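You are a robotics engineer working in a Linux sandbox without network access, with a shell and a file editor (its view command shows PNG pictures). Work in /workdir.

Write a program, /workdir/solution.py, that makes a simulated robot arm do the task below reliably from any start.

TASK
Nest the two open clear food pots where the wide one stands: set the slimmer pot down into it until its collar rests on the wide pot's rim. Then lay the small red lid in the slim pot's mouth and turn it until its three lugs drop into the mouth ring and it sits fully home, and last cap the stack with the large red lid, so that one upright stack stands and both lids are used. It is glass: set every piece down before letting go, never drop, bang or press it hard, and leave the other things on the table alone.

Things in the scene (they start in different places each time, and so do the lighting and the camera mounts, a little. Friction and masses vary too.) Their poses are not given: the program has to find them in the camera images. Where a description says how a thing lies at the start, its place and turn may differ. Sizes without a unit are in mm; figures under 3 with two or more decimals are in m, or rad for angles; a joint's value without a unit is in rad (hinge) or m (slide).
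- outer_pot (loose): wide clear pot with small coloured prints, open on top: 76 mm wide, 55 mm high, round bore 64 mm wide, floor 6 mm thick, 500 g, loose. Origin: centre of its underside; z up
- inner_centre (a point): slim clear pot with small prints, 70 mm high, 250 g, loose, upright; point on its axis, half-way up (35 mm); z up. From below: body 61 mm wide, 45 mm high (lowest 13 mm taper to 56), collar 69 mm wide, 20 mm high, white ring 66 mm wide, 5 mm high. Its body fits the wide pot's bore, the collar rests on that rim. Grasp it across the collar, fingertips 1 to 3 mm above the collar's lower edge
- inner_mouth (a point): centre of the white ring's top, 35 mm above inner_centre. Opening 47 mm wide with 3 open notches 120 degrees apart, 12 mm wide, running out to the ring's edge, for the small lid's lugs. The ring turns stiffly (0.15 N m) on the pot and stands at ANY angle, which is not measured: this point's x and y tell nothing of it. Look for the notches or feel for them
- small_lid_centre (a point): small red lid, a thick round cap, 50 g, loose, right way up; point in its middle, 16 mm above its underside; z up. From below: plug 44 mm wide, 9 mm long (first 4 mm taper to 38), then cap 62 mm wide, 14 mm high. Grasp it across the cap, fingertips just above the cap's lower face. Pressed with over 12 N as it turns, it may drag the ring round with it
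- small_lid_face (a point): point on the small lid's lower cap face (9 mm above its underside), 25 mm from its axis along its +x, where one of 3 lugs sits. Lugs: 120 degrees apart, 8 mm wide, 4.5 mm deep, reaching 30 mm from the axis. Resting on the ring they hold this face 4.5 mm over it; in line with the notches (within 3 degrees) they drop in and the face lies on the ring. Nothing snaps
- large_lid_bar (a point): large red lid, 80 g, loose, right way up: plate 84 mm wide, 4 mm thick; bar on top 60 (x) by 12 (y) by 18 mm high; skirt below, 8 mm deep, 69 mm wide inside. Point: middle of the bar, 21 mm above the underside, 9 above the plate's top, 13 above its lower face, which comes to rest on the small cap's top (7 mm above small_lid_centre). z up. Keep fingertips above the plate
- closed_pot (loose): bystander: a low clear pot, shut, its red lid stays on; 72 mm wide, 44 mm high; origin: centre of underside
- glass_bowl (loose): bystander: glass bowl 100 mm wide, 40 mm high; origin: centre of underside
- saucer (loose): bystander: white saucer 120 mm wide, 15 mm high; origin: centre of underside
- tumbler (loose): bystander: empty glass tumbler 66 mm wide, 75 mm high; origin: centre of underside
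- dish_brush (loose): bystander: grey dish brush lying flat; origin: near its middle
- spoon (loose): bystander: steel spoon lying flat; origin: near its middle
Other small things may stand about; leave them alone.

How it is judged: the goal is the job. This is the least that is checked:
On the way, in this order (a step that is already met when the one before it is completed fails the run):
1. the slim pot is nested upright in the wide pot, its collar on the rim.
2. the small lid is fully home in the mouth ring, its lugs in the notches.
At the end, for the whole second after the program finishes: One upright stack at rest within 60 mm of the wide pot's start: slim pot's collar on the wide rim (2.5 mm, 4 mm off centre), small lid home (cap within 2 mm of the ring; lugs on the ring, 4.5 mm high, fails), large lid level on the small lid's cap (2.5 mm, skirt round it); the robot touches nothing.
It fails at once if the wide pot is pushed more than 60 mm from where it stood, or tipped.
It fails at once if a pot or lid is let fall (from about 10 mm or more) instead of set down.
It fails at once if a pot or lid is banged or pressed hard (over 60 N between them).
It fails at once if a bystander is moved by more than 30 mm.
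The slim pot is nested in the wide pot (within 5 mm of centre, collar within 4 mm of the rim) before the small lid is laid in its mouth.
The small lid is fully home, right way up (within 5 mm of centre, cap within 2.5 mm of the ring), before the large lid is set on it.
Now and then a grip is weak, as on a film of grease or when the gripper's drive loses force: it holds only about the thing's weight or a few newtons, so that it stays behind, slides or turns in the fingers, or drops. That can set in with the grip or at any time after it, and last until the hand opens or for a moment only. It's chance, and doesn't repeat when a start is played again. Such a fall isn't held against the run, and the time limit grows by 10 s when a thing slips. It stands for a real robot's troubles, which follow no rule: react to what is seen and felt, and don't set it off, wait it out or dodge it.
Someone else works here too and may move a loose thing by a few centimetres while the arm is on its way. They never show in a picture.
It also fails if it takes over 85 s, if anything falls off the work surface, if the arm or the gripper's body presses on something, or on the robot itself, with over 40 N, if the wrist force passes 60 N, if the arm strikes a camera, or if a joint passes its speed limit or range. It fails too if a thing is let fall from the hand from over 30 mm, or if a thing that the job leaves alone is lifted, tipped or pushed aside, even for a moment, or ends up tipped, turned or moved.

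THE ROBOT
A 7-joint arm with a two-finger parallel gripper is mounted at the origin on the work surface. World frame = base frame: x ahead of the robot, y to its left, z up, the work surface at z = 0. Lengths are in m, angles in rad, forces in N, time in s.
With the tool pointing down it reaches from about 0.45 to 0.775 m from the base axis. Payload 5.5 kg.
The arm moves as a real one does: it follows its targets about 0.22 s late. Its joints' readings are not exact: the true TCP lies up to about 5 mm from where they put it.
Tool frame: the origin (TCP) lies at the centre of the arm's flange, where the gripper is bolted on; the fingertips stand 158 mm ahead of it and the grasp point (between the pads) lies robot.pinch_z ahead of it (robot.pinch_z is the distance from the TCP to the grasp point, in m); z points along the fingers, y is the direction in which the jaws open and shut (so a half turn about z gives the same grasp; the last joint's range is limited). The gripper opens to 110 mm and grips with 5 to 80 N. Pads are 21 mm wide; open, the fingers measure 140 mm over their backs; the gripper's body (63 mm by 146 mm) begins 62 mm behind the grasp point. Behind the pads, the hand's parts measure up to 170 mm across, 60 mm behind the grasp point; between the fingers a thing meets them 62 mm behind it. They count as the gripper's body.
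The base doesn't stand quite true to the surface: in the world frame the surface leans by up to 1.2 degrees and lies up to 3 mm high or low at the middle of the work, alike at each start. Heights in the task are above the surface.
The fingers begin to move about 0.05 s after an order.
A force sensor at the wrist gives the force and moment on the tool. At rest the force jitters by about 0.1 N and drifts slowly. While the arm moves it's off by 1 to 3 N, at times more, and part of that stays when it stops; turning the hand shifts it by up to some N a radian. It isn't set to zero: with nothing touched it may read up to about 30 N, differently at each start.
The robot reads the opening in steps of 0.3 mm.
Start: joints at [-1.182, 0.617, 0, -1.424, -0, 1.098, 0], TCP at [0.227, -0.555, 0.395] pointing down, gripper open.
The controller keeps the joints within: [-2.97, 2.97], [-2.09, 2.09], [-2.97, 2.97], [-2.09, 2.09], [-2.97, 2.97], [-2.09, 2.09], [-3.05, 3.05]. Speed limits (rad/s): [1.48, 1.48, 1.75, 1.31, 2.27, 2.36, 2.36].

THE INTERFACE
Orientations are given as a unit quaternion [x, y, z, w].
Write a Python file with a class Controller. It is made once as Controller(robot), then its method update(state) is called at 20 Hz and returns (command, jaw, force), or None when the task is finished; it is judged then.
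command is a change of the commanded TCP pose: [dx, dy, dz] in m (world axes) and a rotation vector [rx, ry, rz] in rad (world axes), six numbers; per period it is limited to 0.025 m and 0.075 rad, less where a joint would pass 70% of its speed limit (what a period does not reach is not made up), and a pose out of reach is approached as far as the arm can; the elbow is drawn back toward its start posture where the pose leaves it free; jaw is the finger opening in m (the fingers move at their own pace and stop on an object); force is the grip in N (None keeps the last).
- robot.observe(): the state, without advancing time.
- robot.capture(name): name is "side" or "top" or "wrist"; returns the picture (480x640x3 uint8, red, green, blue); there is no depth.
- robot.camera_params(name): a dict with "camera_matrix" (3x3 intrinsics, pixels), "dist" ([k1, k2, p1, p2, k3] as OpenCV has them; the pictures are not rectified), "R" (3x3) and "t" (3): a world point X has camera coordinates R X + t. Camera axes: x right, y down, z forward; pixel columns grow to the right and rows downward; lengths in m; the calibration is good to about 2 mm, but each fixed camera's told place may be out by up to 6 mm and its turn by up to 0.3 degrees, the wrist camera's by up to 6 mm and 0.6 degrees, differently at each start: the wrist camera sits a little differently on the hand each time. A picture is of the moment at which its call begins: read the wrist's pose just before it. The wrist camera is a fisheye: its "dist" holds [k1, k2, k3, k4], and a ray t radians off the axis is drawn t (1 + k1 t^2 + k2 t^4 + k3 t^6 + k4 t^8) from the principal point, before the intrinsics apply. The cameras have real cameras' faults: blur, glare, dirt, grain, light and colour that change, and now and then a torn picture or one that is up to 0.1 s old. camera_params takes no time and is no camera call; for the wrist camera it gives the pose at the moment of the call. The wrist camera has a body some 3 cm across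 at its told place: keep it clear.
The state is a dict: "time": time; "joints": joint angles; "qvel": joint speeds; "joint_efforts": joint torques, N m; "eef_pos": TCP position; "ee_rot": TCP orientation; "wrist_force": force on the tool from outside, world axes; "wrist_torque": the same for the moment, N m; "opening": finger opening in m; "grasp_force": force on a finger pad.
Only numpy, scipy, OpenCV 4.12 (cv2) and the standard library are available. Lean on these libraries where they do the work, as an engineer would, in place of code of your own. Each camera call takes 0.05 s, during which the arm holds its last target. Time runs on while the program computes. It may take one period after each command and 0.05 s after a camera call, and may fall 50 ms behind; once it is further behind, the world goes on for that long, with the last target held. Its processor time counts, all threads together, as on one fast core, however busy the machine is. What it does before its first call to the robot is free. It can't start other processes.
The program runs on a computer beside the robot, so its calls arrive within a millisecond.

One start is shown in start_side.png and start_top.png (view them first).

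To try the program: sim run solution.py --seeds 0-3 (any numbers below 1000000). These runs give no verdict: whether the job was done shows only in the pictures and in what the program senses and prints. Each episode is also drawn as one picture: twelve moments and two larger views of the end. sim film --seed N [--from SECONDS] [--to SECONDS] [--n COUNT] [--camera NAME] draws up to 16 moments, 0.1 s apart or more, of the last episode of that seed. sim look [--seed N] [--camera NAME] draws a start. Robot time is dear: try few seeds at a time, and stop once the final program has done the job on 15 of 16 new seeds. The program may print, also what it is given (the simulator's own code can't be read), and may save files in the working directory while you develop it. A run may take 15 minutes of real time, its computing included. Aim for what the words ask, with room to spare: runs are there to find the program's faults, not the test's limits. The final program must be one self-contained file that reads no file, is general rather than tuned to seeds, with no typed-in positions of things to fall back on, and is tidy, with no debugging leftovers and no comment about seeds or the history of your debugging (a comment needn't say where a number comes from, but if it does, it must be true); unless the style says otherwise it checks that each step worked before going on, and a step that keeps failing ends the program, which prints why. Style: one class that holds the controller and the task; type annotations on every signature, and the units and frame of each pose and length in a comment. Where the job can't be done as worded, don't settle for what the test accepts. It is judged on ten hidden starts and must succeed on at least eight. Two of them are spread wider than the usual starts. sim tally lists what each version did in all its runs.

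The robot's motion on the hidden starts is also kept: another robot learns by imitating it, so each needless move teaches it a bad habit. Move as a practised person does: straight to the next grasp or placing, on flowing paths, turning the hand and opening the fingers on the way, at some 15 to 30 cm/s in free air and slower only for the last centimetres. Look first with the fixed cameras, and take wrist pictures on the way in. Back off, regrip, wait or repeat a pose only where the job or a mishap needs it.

```bash
cd /workdir; ls -la; sim --help; nproc; python3 -V
```

View /workdir/start_side.png

View /workdir/start_top.png

```text
total 608
drwxr-xr-x  3 agent agent   4096 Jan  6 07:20 .
drwxr-xr-x 23 root  root    4096 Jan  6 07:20 ..
drwxr-xr-x  2 agent agent   4096 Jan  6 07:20 pics
-rw-r--r--  1 agent agent 399419 Jan  1  1970 start_side.png
-rw-r--r--  1 agent agent 205553 Jan  1  1970 start_top.png
usage: sim [-h] {run,look,film,tally} ...

positional arguments:
  {run,look,film,tally}

options:
  -h, --help            show this help message and exit
4
Python 3.13.15
```

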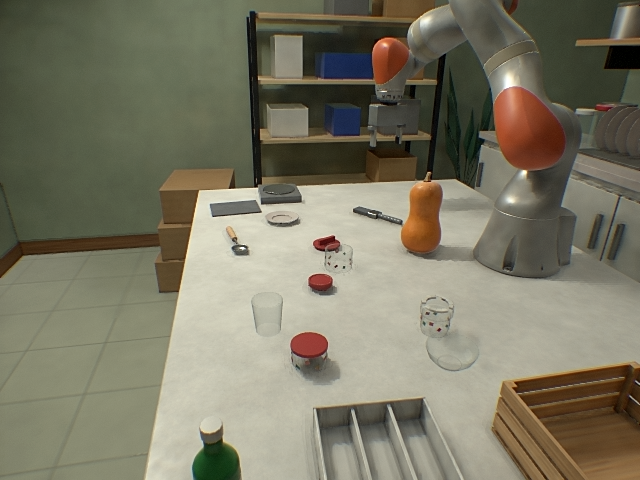

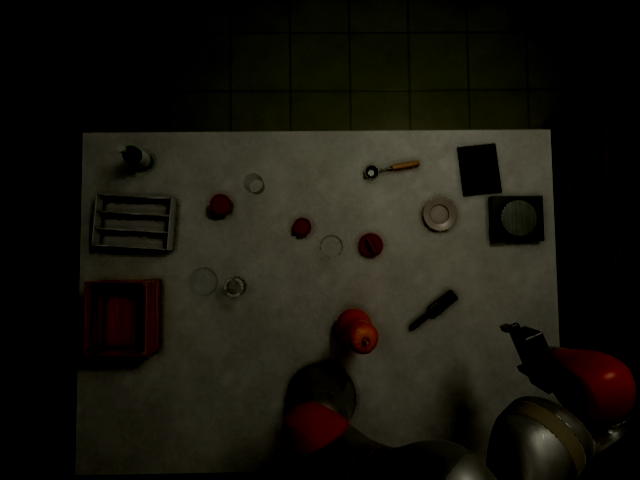

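```bash
cd /workdir; for c in run look film tally; do sim $c --help; done; ls pics; sim tally; python3 -c "import cv2,scipy,numpy;print(cv2.__version__,scipy.__version__,numpy.__version__)"; python3 -c "import matplotlib"
```

```text
usage: sim run [-h] [--seeds SEEDS] [--film] program

positional arguments:
  program

options:
  -h, --help     show this help message and exit
  --seeds SEEDS
  --film
usage: sim look [-h] [--seed SEED] [--camera CAMERA]

options:
  -h, --help       show this help message and exit
  --seed SEED
  --camera CAMERA
usage: sim film [-h] [--seed SEED] [--from START] [--to STOP] [--n N]
                [--camera CAMERA]

options:
  -h, --help       show this help message and exit
  --seed SEED
  --from START
  --to STOP
  --n N
  --camera CAMERA
usage: sim tally [-h] [program]

positional arguments:
  program

options:
  -h, --help  show this help message and exit
no runs yet
4.12.0 1.16.1 2.3.5
Traceback (most recent call last):
  File "<string>", line 1, in <module>
    import matplotlib
ModuleNotFoundError: No module named 'matplotlib'
```

```bash
cd /workdir; mkdir -p dev data; cat > dev/probe0.py <<'E'
import numpy as np, pickle, time, os, cv2
class Controller:
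    def __init__(s, robot):
        s.r=robot
        print([a for a in dir(robot) if not a.startswith('_')], robot.pinch_z)
    def update(s, st):
        np.set_printoptions(precision=4,suppress=True)
        print(st)
        d={}
        for n in ['side','top','wrist']:
            p=s.r.camera_params(n); print(n,p)
            d[n]=(p,[s.r.capture(n) for i in range(4)])
        d['st']=st
        k=len(os.listdir('/workdir/data'))
        pickle.dump(d,open(f'/workdir/data/p0_{k}_{time.time():.0f}.pkl','wb'))
        print(s.r.observe()['time'], os.getcwd(), dict(os.environ).keys())
        return None
E
time sim run dev/probe0.py --seeds 0-1; ls data pics
```

```text
seed 0: ran (1.9 s)
  peaks (forces smoothed over 0.04 s; joint_speed as a share of its limit): {'wrist_N': 0.03, 'joint_speed': 0.0}
  printed:
    ['MotionError', 'camera_params', 'capture', 'observe', 'pinch_z'] 0.145
    {'time': 0.0, 'joints': array([-1.182 ,  0.6173,  0.    , -1.4244,  0.    ,  1.0983,  0.    ]), 'qvel': array([-0.0035, -0.0016, -0.003 , -0.0004,  0.0016,  0.0055,  0.0006]), 'joint_efforts': array([  0.817 , -60.815 ,  -0.0504,  24.4373,  -0.5818,   0.0606,
             0.0045]), 'eef_pos': array([ 0.2274, -0.555 ,  0.395 ]), 'ee_rot': array([ 0.5572,  0.8304, -0.0004,  0.0007]), 'wrist_force': array([  3.7533,   7.0649, -11.8243]), 'wrist_torque': array([ 0.2476, -0.2436, -0.0696]), 'grasp_force': 0.0, 'opening': 0.11063300000000001}
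    side {'camera_matrix': array([[432.1133,   0.    , 324.1533],
           [  0.    , 431.5667, 239.7867],
           [  0.    ,   0.    ,   1.    ]]), 'dist': array([-0.0562,  0.0644,  0.0006,  0.0008, -0.0208]), 'R': array([[-0.9805,  0.1953,  0.0233],
           [ 0.0537,  0.3799, -0.9235],
           [-0.1893, -0.9042, -0.383 ]]), 't': array([0.5577, 0.0452, 1.2516])}
    top {'camera_matrix': array([[348.12,   0.  , 328.36],
           [  0.  , 348.12, 240.66],
           [  0.  ,   0.  ,   1.  ]]), 'dist': array([0., 0., 0., 0., 0.]), 'R': array([[-0.0073, -0.9998,  0.0189],
           [-0.9978,  0.006 , -0.0658],
           [ 0.0656, -0.0193, -0.9977]]), 't': array([-0.0284,  0.5655,  1.1744])}
    wrist {'camera_matrix': array([[419.3,   0. , 319.5],
           [  0. , 419. , 239.5],
           [  0. ,   0. ,   1. ]]), 'dist': array([-0.012,  0.   ,  0.   ,  0.   ]), 'R': array([[-0.9255, -0.3787, -0.0006],
           [-0.3637,  0.8884,  0.28  ],
           [-0.1055,  0.2594, -0.96  ]]), 't': array([-0.0009,  0.5401,  0.5484])}
    0.6 /workdir dict_keys(['NODE_EXTRA_CA_CERTS', 'MALLOC_ARENA_MAX', 'CONTAINER_NAME', 'PWD', 'MUJOCO_GL', '_', 'TZ', 'OPENBLAS_NUM_THREADS', 'HOME', 'GIT_SSL_CAINFO', 'LANG', 'CLOUDSDK_CORE_CUSTOM_CA_CERTS_FILE', 'SSL_CERT_DIR', 'NIX_SSL_CERT_FILE', 'OPENCV_FOR_THREADS_NUM', 'PYTHONPATH', 'TERM', 'CURL_CA_BUNDLE', 'SHLVL', 'PYTHONDONTWRITEBYTECODE', 'SSL_CERT_FILE', 'PIP_CERT', 'REQUESTS_CA_BUNDLE', 'OMP_NUM_THREADS', 'AWS_CA_BUNDLE', 'PATH', 'HTTPLIB2_CA_CERTS', 'RUST_BACKTRACE', 'GRPC_DEFAULT_SSL_ROOTS_FILE_PATH', 'OLDPWD', 'LD_LIBRARY_PATH'])
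seed 1: ran (1.9 s)
  peaks (forces smoothed over 0.04 s; joint_speed as a share of its limit): {'wrist_N': 0.03, 'joint_speed': 0.0}
  printed:
    ['MotionError', 'camera_params', 'capture', 'observe', 'pinch_z'] 0.145
    {'time': 0.0, 'joints': array([-1.182 ,  0.6173,  0.    , -1.4244,  0.    ,  1.0983, -0.    ]), 'qvel': array([-0.003 , -0.0002,  0.0039,  0.0028,  0.0021,  0.0028,  0.0016]), 'joint_efforts': array([  0.8177, -60.8099,  -0.048 ,  24.4433,  -0.5773,   0.0626,
             0.0045]), 'eef_pos': array([ 0.2274, -0.555 ,  0.395 ]), 'ee_rot': array([ 0.5572,  0.8304, -0.0004,  0.0007]), 'wrist_force': array([ 1.0109, -6.8414, -3.0519]), 'wrist_torque': array([-0.0803, -0.0209, -0.0028]), 'grasp_force': 0.0, 'opening': 0.11063300000000001}
    side {'camera_matrix': array([[432.1133,   0.    , 324.1533],
           [  0.    , 431.5667, 239.7867],
           [  0.    ,   0.    ,   1.    ]]), 'dist': array([-0.0562,  0.0644,  0.0006,  0.0008, -0.0208]), 'R': array([[-0.9763,  0.2158, -0.0167],
           [ 0.0995,  0.379 , -0.92  ],
           [-0.1922, -0.8999, -0.3915]]), 't': array([0.551 , 0.0161, 1.2726])}
    top {'camera_matrix': array([[348.12,   0.  , 328.36],
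           [  0.  , 348.12, 240.66],
           [  0.  ,   0.  ,   1.  ]]), 'dist': array([0., 0., 0., 0., 0.]), 'R': array([[-0.0201, -0.9997,  0.0145],
           [-0.9969,  0.0189, -0.0758],
           [ 0.0755, -0.0159, -0.997 ]]), 't': array([-0.0066,  0.5614,  1.1913])}
    wrist {'camera_matrix': array([[419.3,   0. , 319.5],
           [  0. , 419. , 239.5],
           [  0. ,   0. ,   1. ]]), 'dist': array([-0.012,  0.   ,  0.   ,  0.   ]), 'R': array([[-0.9255, -0.3787, -0.0006],
           [-0.3637,  0.8884,  0.28  ],
           [-0.1055,  0.2594, -0.96  ]]), 't': array([-0.0009,  0.5401,  0.5484])}
    0.6 /workdir dict_keys(['NODE_EXTRA_CA_CERTS', 'MALLOC_ARENA_MAX', 'CONTAINER_NAME', 'PWD', 'MUJOCO_GL', '_', 'TZ', 'OPENBLAS_NUM_THREADS', 'HOME', 'GIT_SSL_CAINFO', 'LANG', 'CLOUDSDK_CORE_CUSTOM_CA_CERTS_FILE', 'SSL_CERT_DIR', 'NIX_SSL_CERT_FILE', 'OPENCV_FOR_THREADS_NUM', 'PYTHONPATH', 'TERM', 'CURL_CA_BUNDLE', 'SHLVL', 'PYTHONDONTWRITEBYTECODE', 'SSL_CERT_FILE', 'PIP_CERT', 'REQUESTS_CA_BUNDLE', 'OMP_NUM_THREADS', 'AWS_CA_BUNDLE', 'PATH', 'HTTPLIB2_CA_CERTS', 'RUST_BACKTRACE', 'GRPC_DEFAULT_SSL_ROOTS_FILE_PATH', 'OLDPWD', 'LD_LIBRARY_PATH'])
2 run
data:
p0_0_1799220067.pkl
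p0_1_1799220067.pkl

pics:

real	0m7.029s
user	0m0.034s
sys	0m0.000s
```

```bash
cd /workdir; time sim look --seed 2; sim look --seed 2 --camera top;sim look --seed 2 --camera wrist; ls -la pics; cat > dev/v0.py <<'E'
import pickle,glob,cv2,numpy as np
rows=[]
for f in sorted(glob.glob('data/p0_*')):
    d=pickle.load(open(f,'rb'))
    rows.append(np.hstack([d[n][1][0] for n in ['side','top','wrist']]))
    for n in ['side','top','wrist']:
        print(n,[im.mean((0,1)).round(1) for im in d[n][1]], -d[n][0]['R'].T@d[n][0]['t'])
cv2.imwrite('pics/a.png',np.vstack(rows)[...,::-1])
E
python3 dev/v0.py
```

View /workdir/pics/a.png

```text
picture: /workdir/pics/look_1.png
picture: /workdir/pics/look_2.png
picture: /workdir/pics/look_3.png
total 1004
drwxr-xr-x 2 agent agent   4096 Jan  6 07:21 .
drwxr-xr-x 5 agent agent   4096 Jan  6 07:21 ..
-rw-r--r-- 1 agent agent 395620 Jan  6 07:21 look_1.png
-rw-r--r-- 1 agent agent 320359 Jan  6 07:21 look_2.png
-rw-r--r-- 1 agent agent 295208 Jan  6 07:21 look_3.png
side [array([122. , 109.8,  93.5]), array([122. , 109.8,  93.4]), array([122. , 109.8,  93.5]), array([122. , 109.8,  93.5])] [0.78122035 1.0055896  0.50806875]
top [array([96.8, 91.6, 79.7]), array([96.8, 91.6, 79.8]), array([109.4, 103.7,  90.8]), array([96.8, 91.6, 79.8])] [ 0.48697659 -0.00911704  1.20937166]
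wrist [array([158.8, 157.8, 153.2]), array([158.8, 157.8, 153.2]), array([158.8, 157.8, 153.2]), array([158.8, 157.8, 153.2])] [ 0.25344816 -0.62244841  0.37518228]
side [array([136.1, 133.5, 118.2]), array([136. , 133.3, 118.1]), array([136.1, 133.5, 118.2]), array([136.1, 133.4, 118.1])] [0.78089953 1.02015758 0.52224849]
top [array([47.5, 50. , 44.3]), array([47.5, 50. , 44.3]), array([46.2, 48.6, 43.1]), array([47.5, 50. , 44.3])] [0.46963605 0.00180725 1.2303884 ]
wrist [array([82.6, 85.1, 84.8]), array([78. , 80.4, 80.2]), array([78.1, 80.5, 80.2]), array([80.1, 82.6, 82.3])] [ 0.25344776 -0.62244858  0.37518392]

real	0m2.595s
user	0m0.026s
sys	0m0.004s
```

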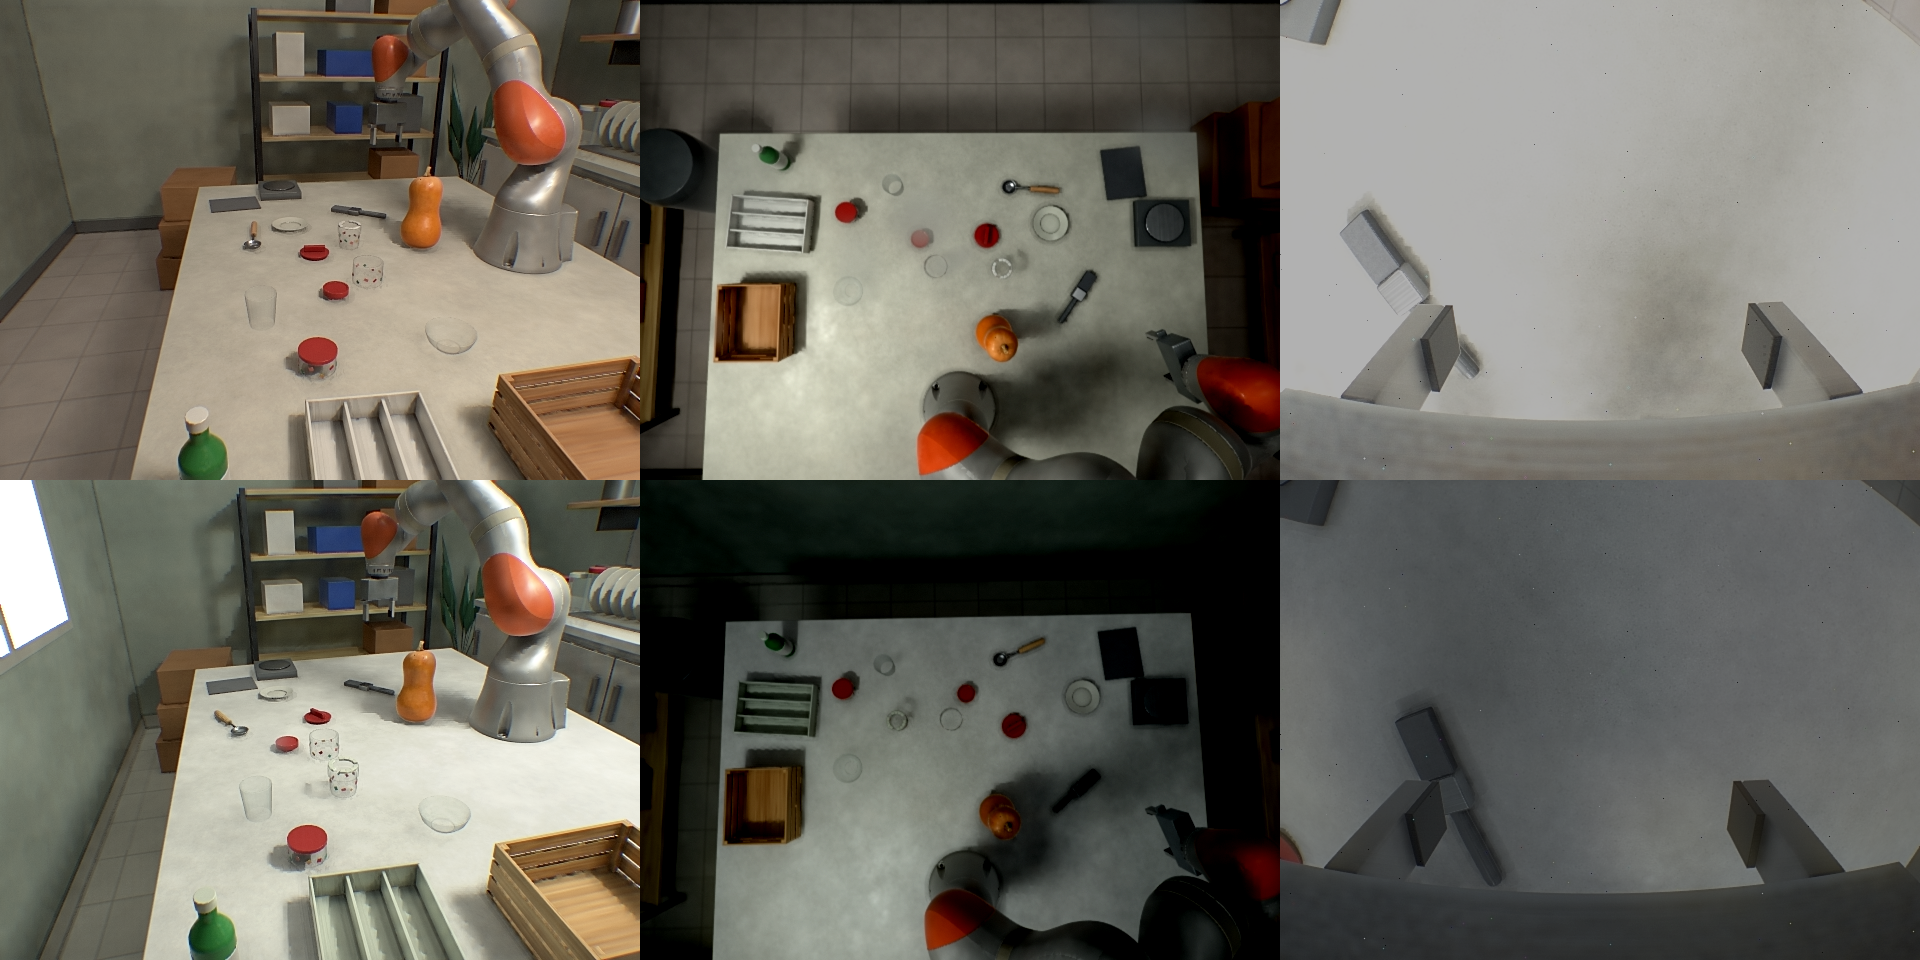

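```bash
cd /workdir; mkdir -p looks; for s in $(seq 2 17); do for c in side top; do f=$(sim look --seed $s --camera $c | sed 's/picture: //'); mv $f looks/${c}_$s.png; done; done
python3 - <<'E'
import cv2,numpy as np
for c,(x0,x1,y0,y1) in dict(side=(180,500,190,400),top=(170,490,140,350)).items():
    ims=[cv2.resize(cv2.imread(f'looks/{c}_{s}.png')[y0:y1,x0:x1],None,fx=1.5,fy=1.5,interpolation=cv2.INTER_CUBIC) for s in range(2,18)]
    cv2.imwrite(f'pics/{c}.png',np.vstack([np.hstack(ims[i*4:i*4+4]) for i in range(4)]))
E
```

View /workdir/pics/side.png

View /workdir/pics/top.png

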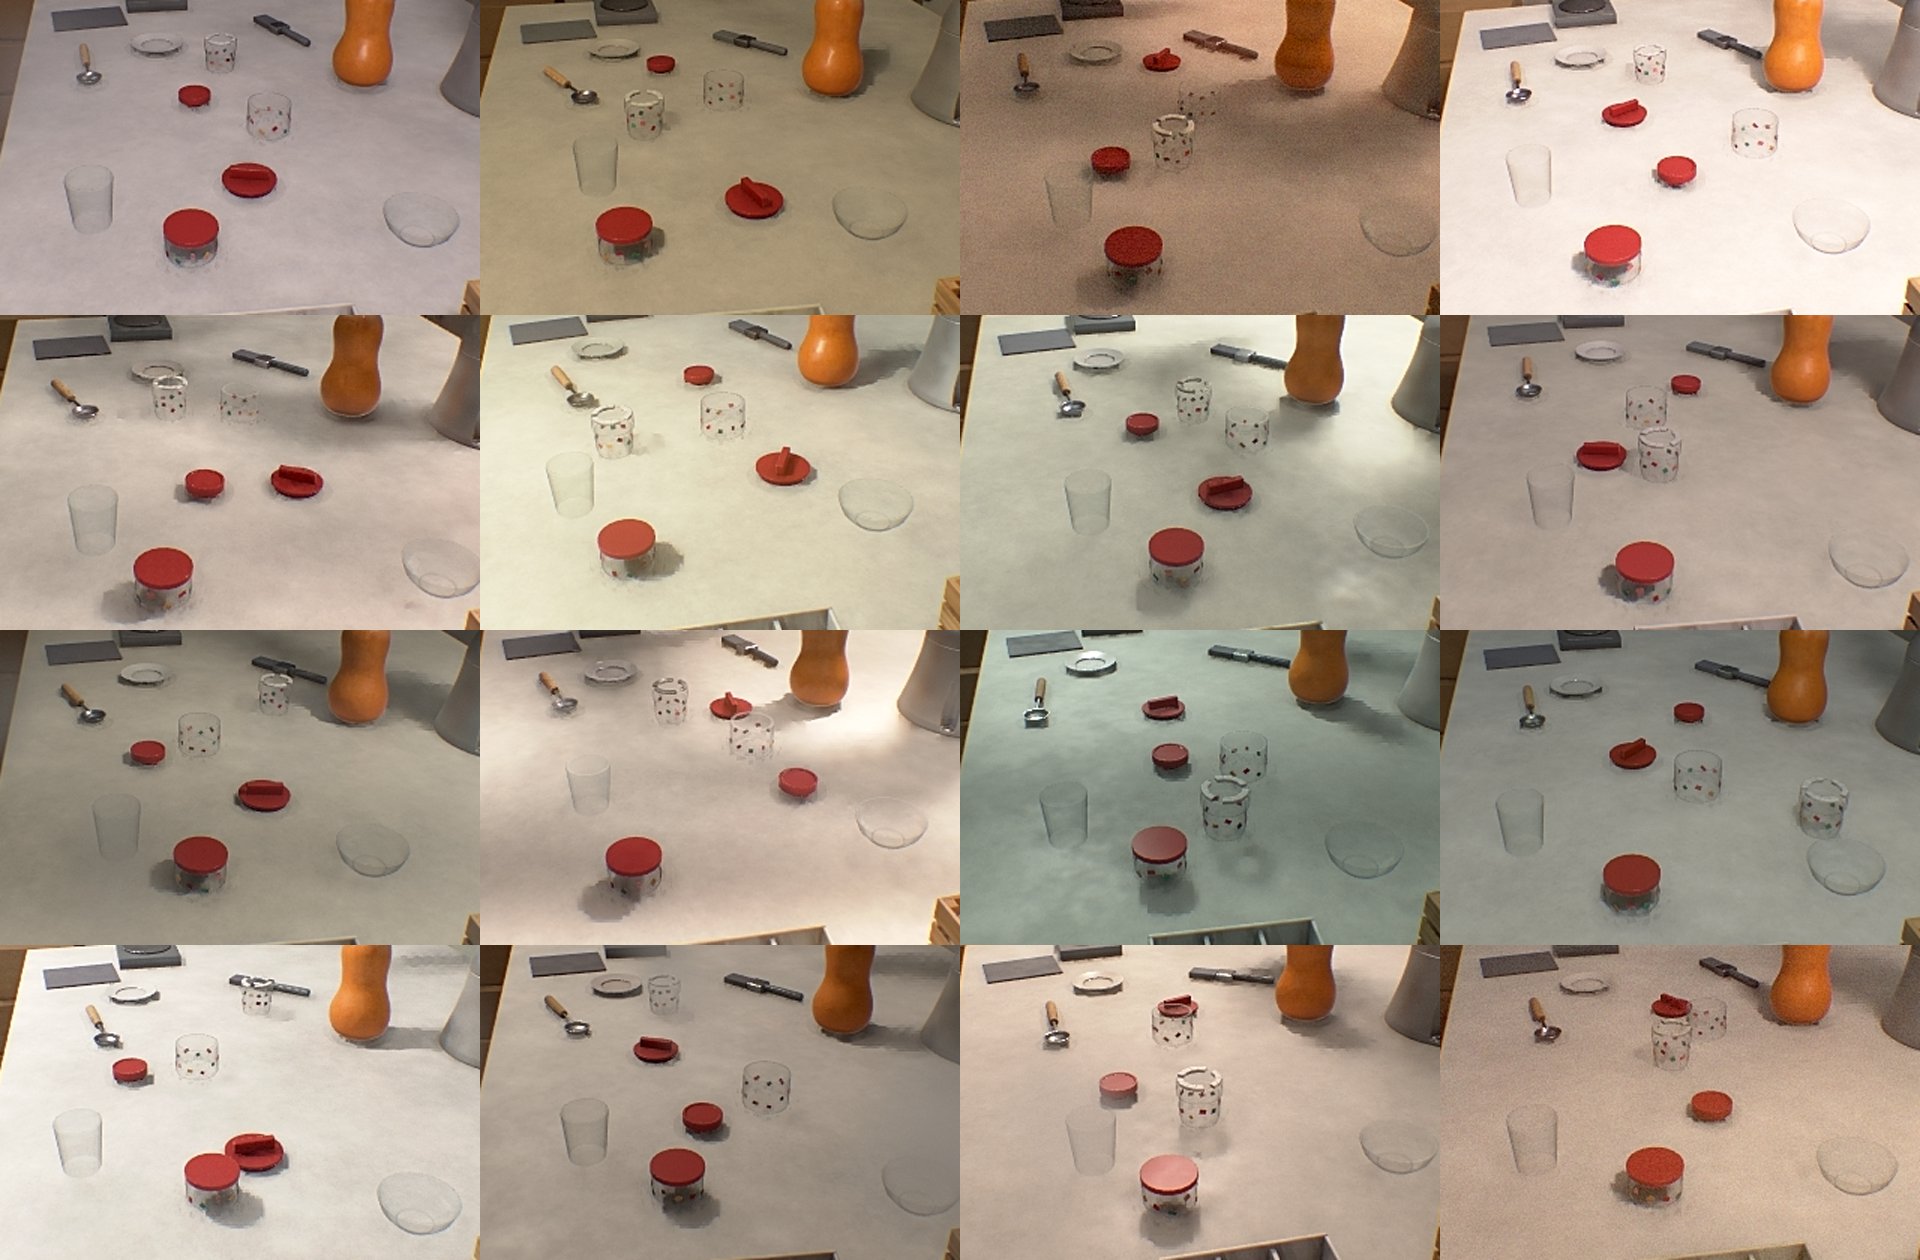

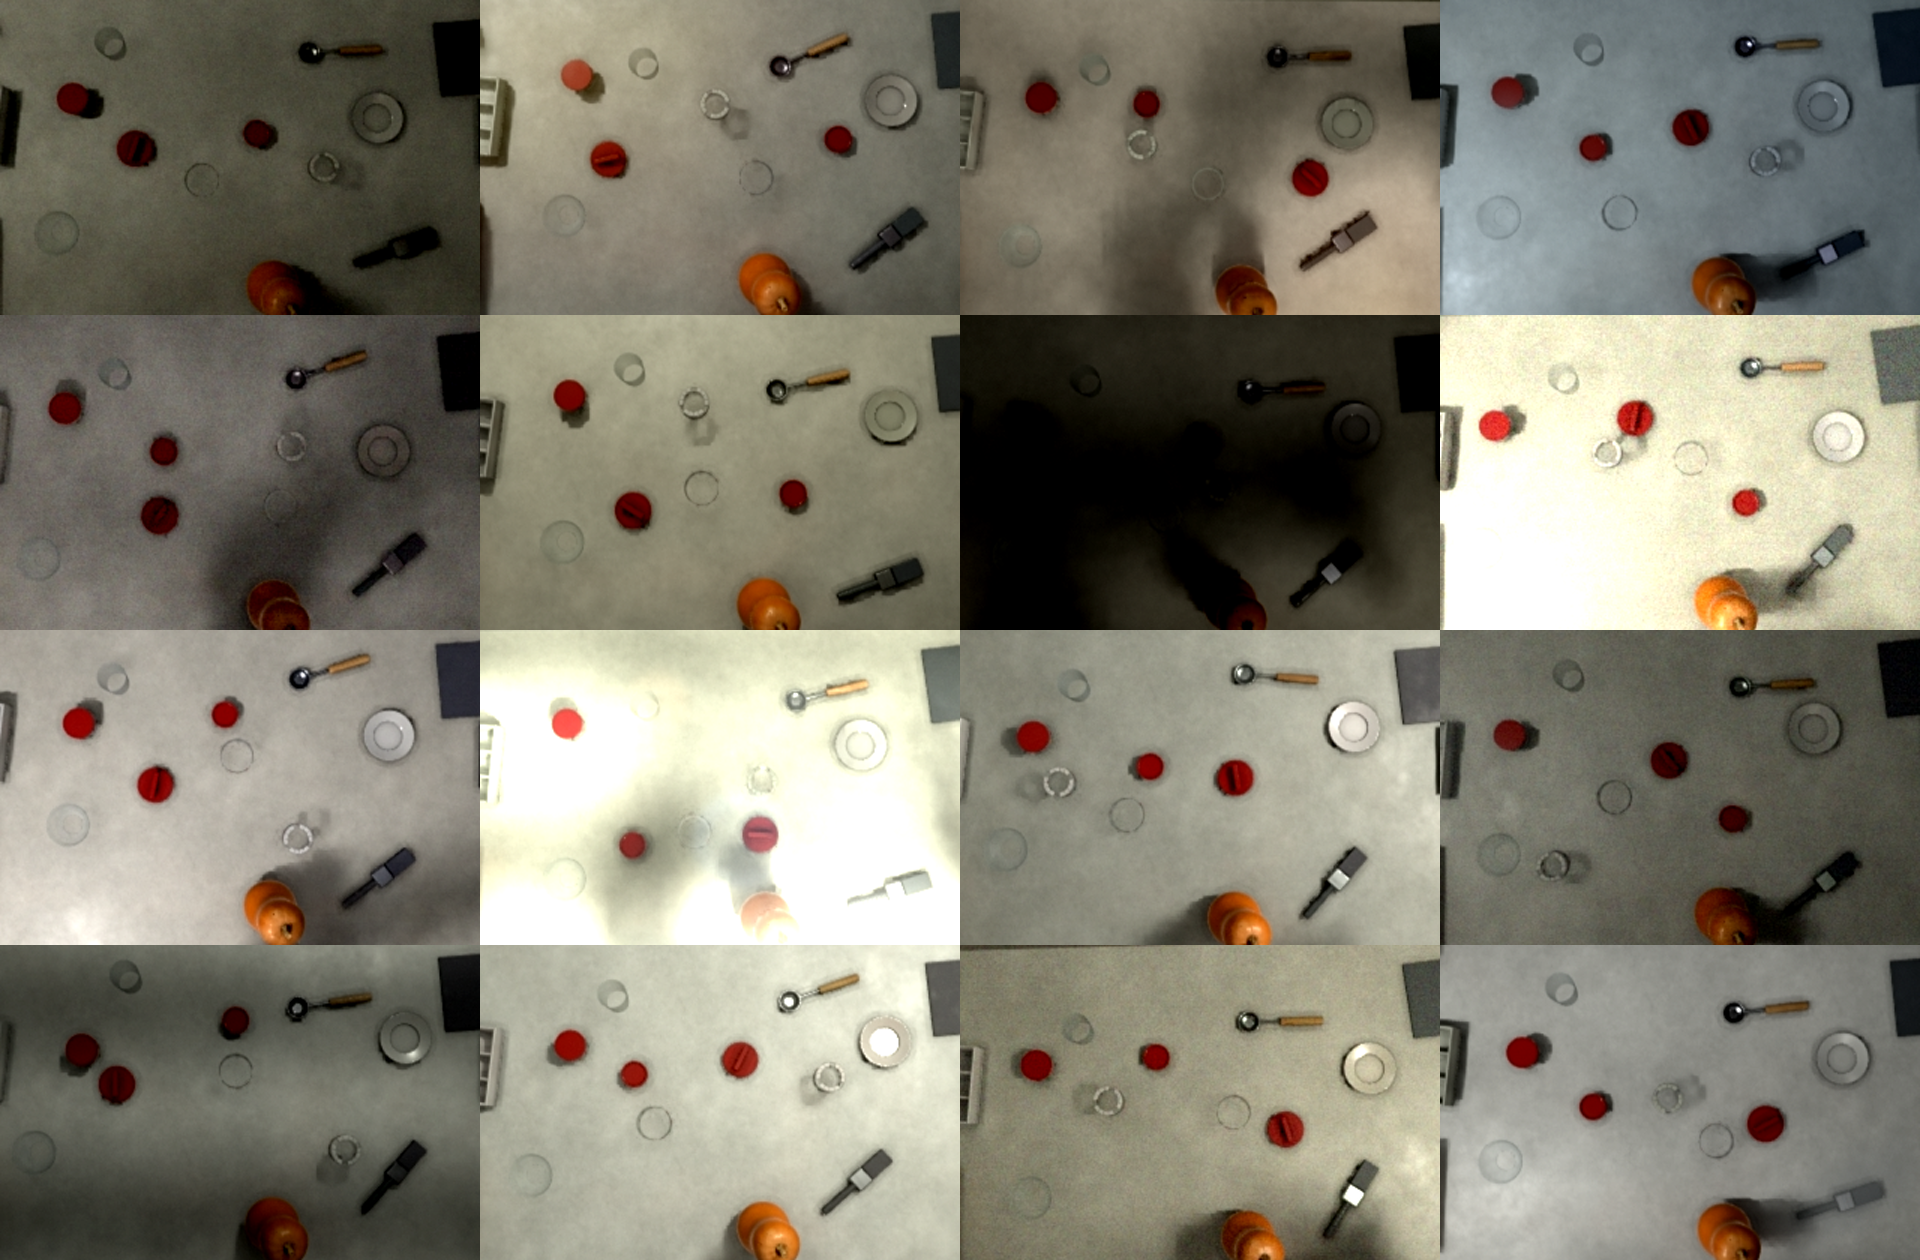

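```bash
cd /workdir; cat > dev/probe1.py <<'E'
import numpy as np, pickle, time, os, cv2
from scipy.spatial.transform import Rotation as Rot
def Rz(yaw): return Rot.from_euler('z',yaw)*Rot.from_quat([0,1,0,0])
class Controller:
    def __init__(s, robot):
        s.r=robot; s.g=None; s.log=[]; s.ims=[]; s.jaw=0.11; s.f=20; s.tag=''
    def update(s, st):
        s.st=st
        if s.g is None:
            s.p=st['eef_pos'].copy(); s.R=Rot.from_quat(st['ee_rot']); s.g=s.run()
        try: p,R=next(s.g)
        except StopIteration:
            pickle.dump((s.log,s.ims),open('/workdir/data/p1.pkl','wb')); return None
        c=np.r_[p-s.p,(R*s.R.inv()).as_rotvec()]; s.p=p.copy(); s.R=R
        s.log.append(dict(st,cp=p.copy(),cR=R.as_quat(),jaw=s.jaw,tag=s.tag))
        return c,s.jaw,s.f
    def snap(s,n='wrist'):
        st=s.r.observe(); p=s.r.camera_params(n); s.ims.append((s.tag,n,st,p,s.r.capture(n)))
    def move(s,p,yaw,T,snap=0):
        p0=s.p.copy(); R0=s.R; p=np.array(p); rv=(Rz(yaw)*R0.inv()).as_rotvec(); n=int(T*20)
        for i in range(1,n+1):
            u=i/n; u=u*u*(3-2*u)
            if snap and i%snap==0: s.snap()
            yield p0+(p-p0)*u, Rot.from_rotvec(rv*u)*R0
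    def wait(s,T):
        for i in range(int(T*20)): yield s.p,s.R
    def touch(s,tag):
        s.tag=tag
        yield from s.wait(0.5); f0=s.st['wrist_force'][2]
        for i in range(200):
            if s.st['wrist_force'][2]-f0>4: break
            yield s.p-[0,0,0.0002],s.R
        yield from s.wait(0.6)
        print(tag,s.st['eef_pos'],s.p,s.st['wrist_force'][2]-f0)
    def run(s):
        c=s.r.camera_params('top')
        def bp(u,v,z):
            d=c['R'].T@np.linalg.inv(c['camera_matrix'])@[u,v,1]; o=-c['R'].T@c['t']; return (o+d*(z-o[2])/d[2])[:2]
        slim,wide,small,large=bp(362,268,.07),bp(296,266,.055),bp(280,238,.02),bp(347,235,.012)
        print(slim,wide,small,large)
        s.snap()
        s.tag='go'
        yield from s.move([*slim,0.36],-0.3,2.5,snap=6)
        for nm,xy,zs in [('slim',slim,[.30,.25]),('wide',wide,[.30,.25]),('small',small,[.30,.25]),('large',large,[.30,.25,.21])]:
            s.tag=nm
            for z in zs:
                yield from s.move([*xy,z],-0.3,1.0); yield from s.wait(0.5); s.snap()
            yield from s.move([*xy,.27],-0.3,.7)
        s.jaw=0.0
        for k,xy in enumerate([(0.62,-0.0),(0.47,-0.28),(0.66,-0.17) ][:0]+[(0.70,0.03),(0.50,0.24),(0.45,-0.25)]):
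            s.tag='mv'
            yield from s.move([*xy,.27],0,2.0)
            yield from s.move([*xy,.170],0,1.0)
            yield from s.touch('touch%d'%k)
            s.snap(); s.tag='up'
            yield from s.move([*xy,.27],0,.7)
E
sim run dev/probe1.py --seeds 0; ls pics
```

```text
seed 0: ran (42.95 s)
  peaks (forces smoothed over 0.04 s; joint_speed as a share of its limit): {'wrist_N': 39.28, 'joint_speed': 0.5}
  printed:
    [ 0.47167731 -0.14054553] [0.47969975 0.07600652] [0.57531945 0.13306559] [ 0.58494798 -0.0968617 ]
    touch0 [0.70009487 0.03001111 0.15993833] [0.7    0.03   0.1592] 23.80546225650707
    touch1 [0.50008542 0.2400544  0.15705863] [0.5    0.24   0.1564] 34.25425643363827
    touch2 [ 0.45007489 -0.25003978  0.165421  ] [ 0.45   -0.25    0.1648] 37.97081488802711
seed 0 drawn, picture: /workdir/pics/film_3_0.png
1 run
a.png
film_3_0.png
look_1.png
look_2.png
look_3.png
side.png
top.png
```

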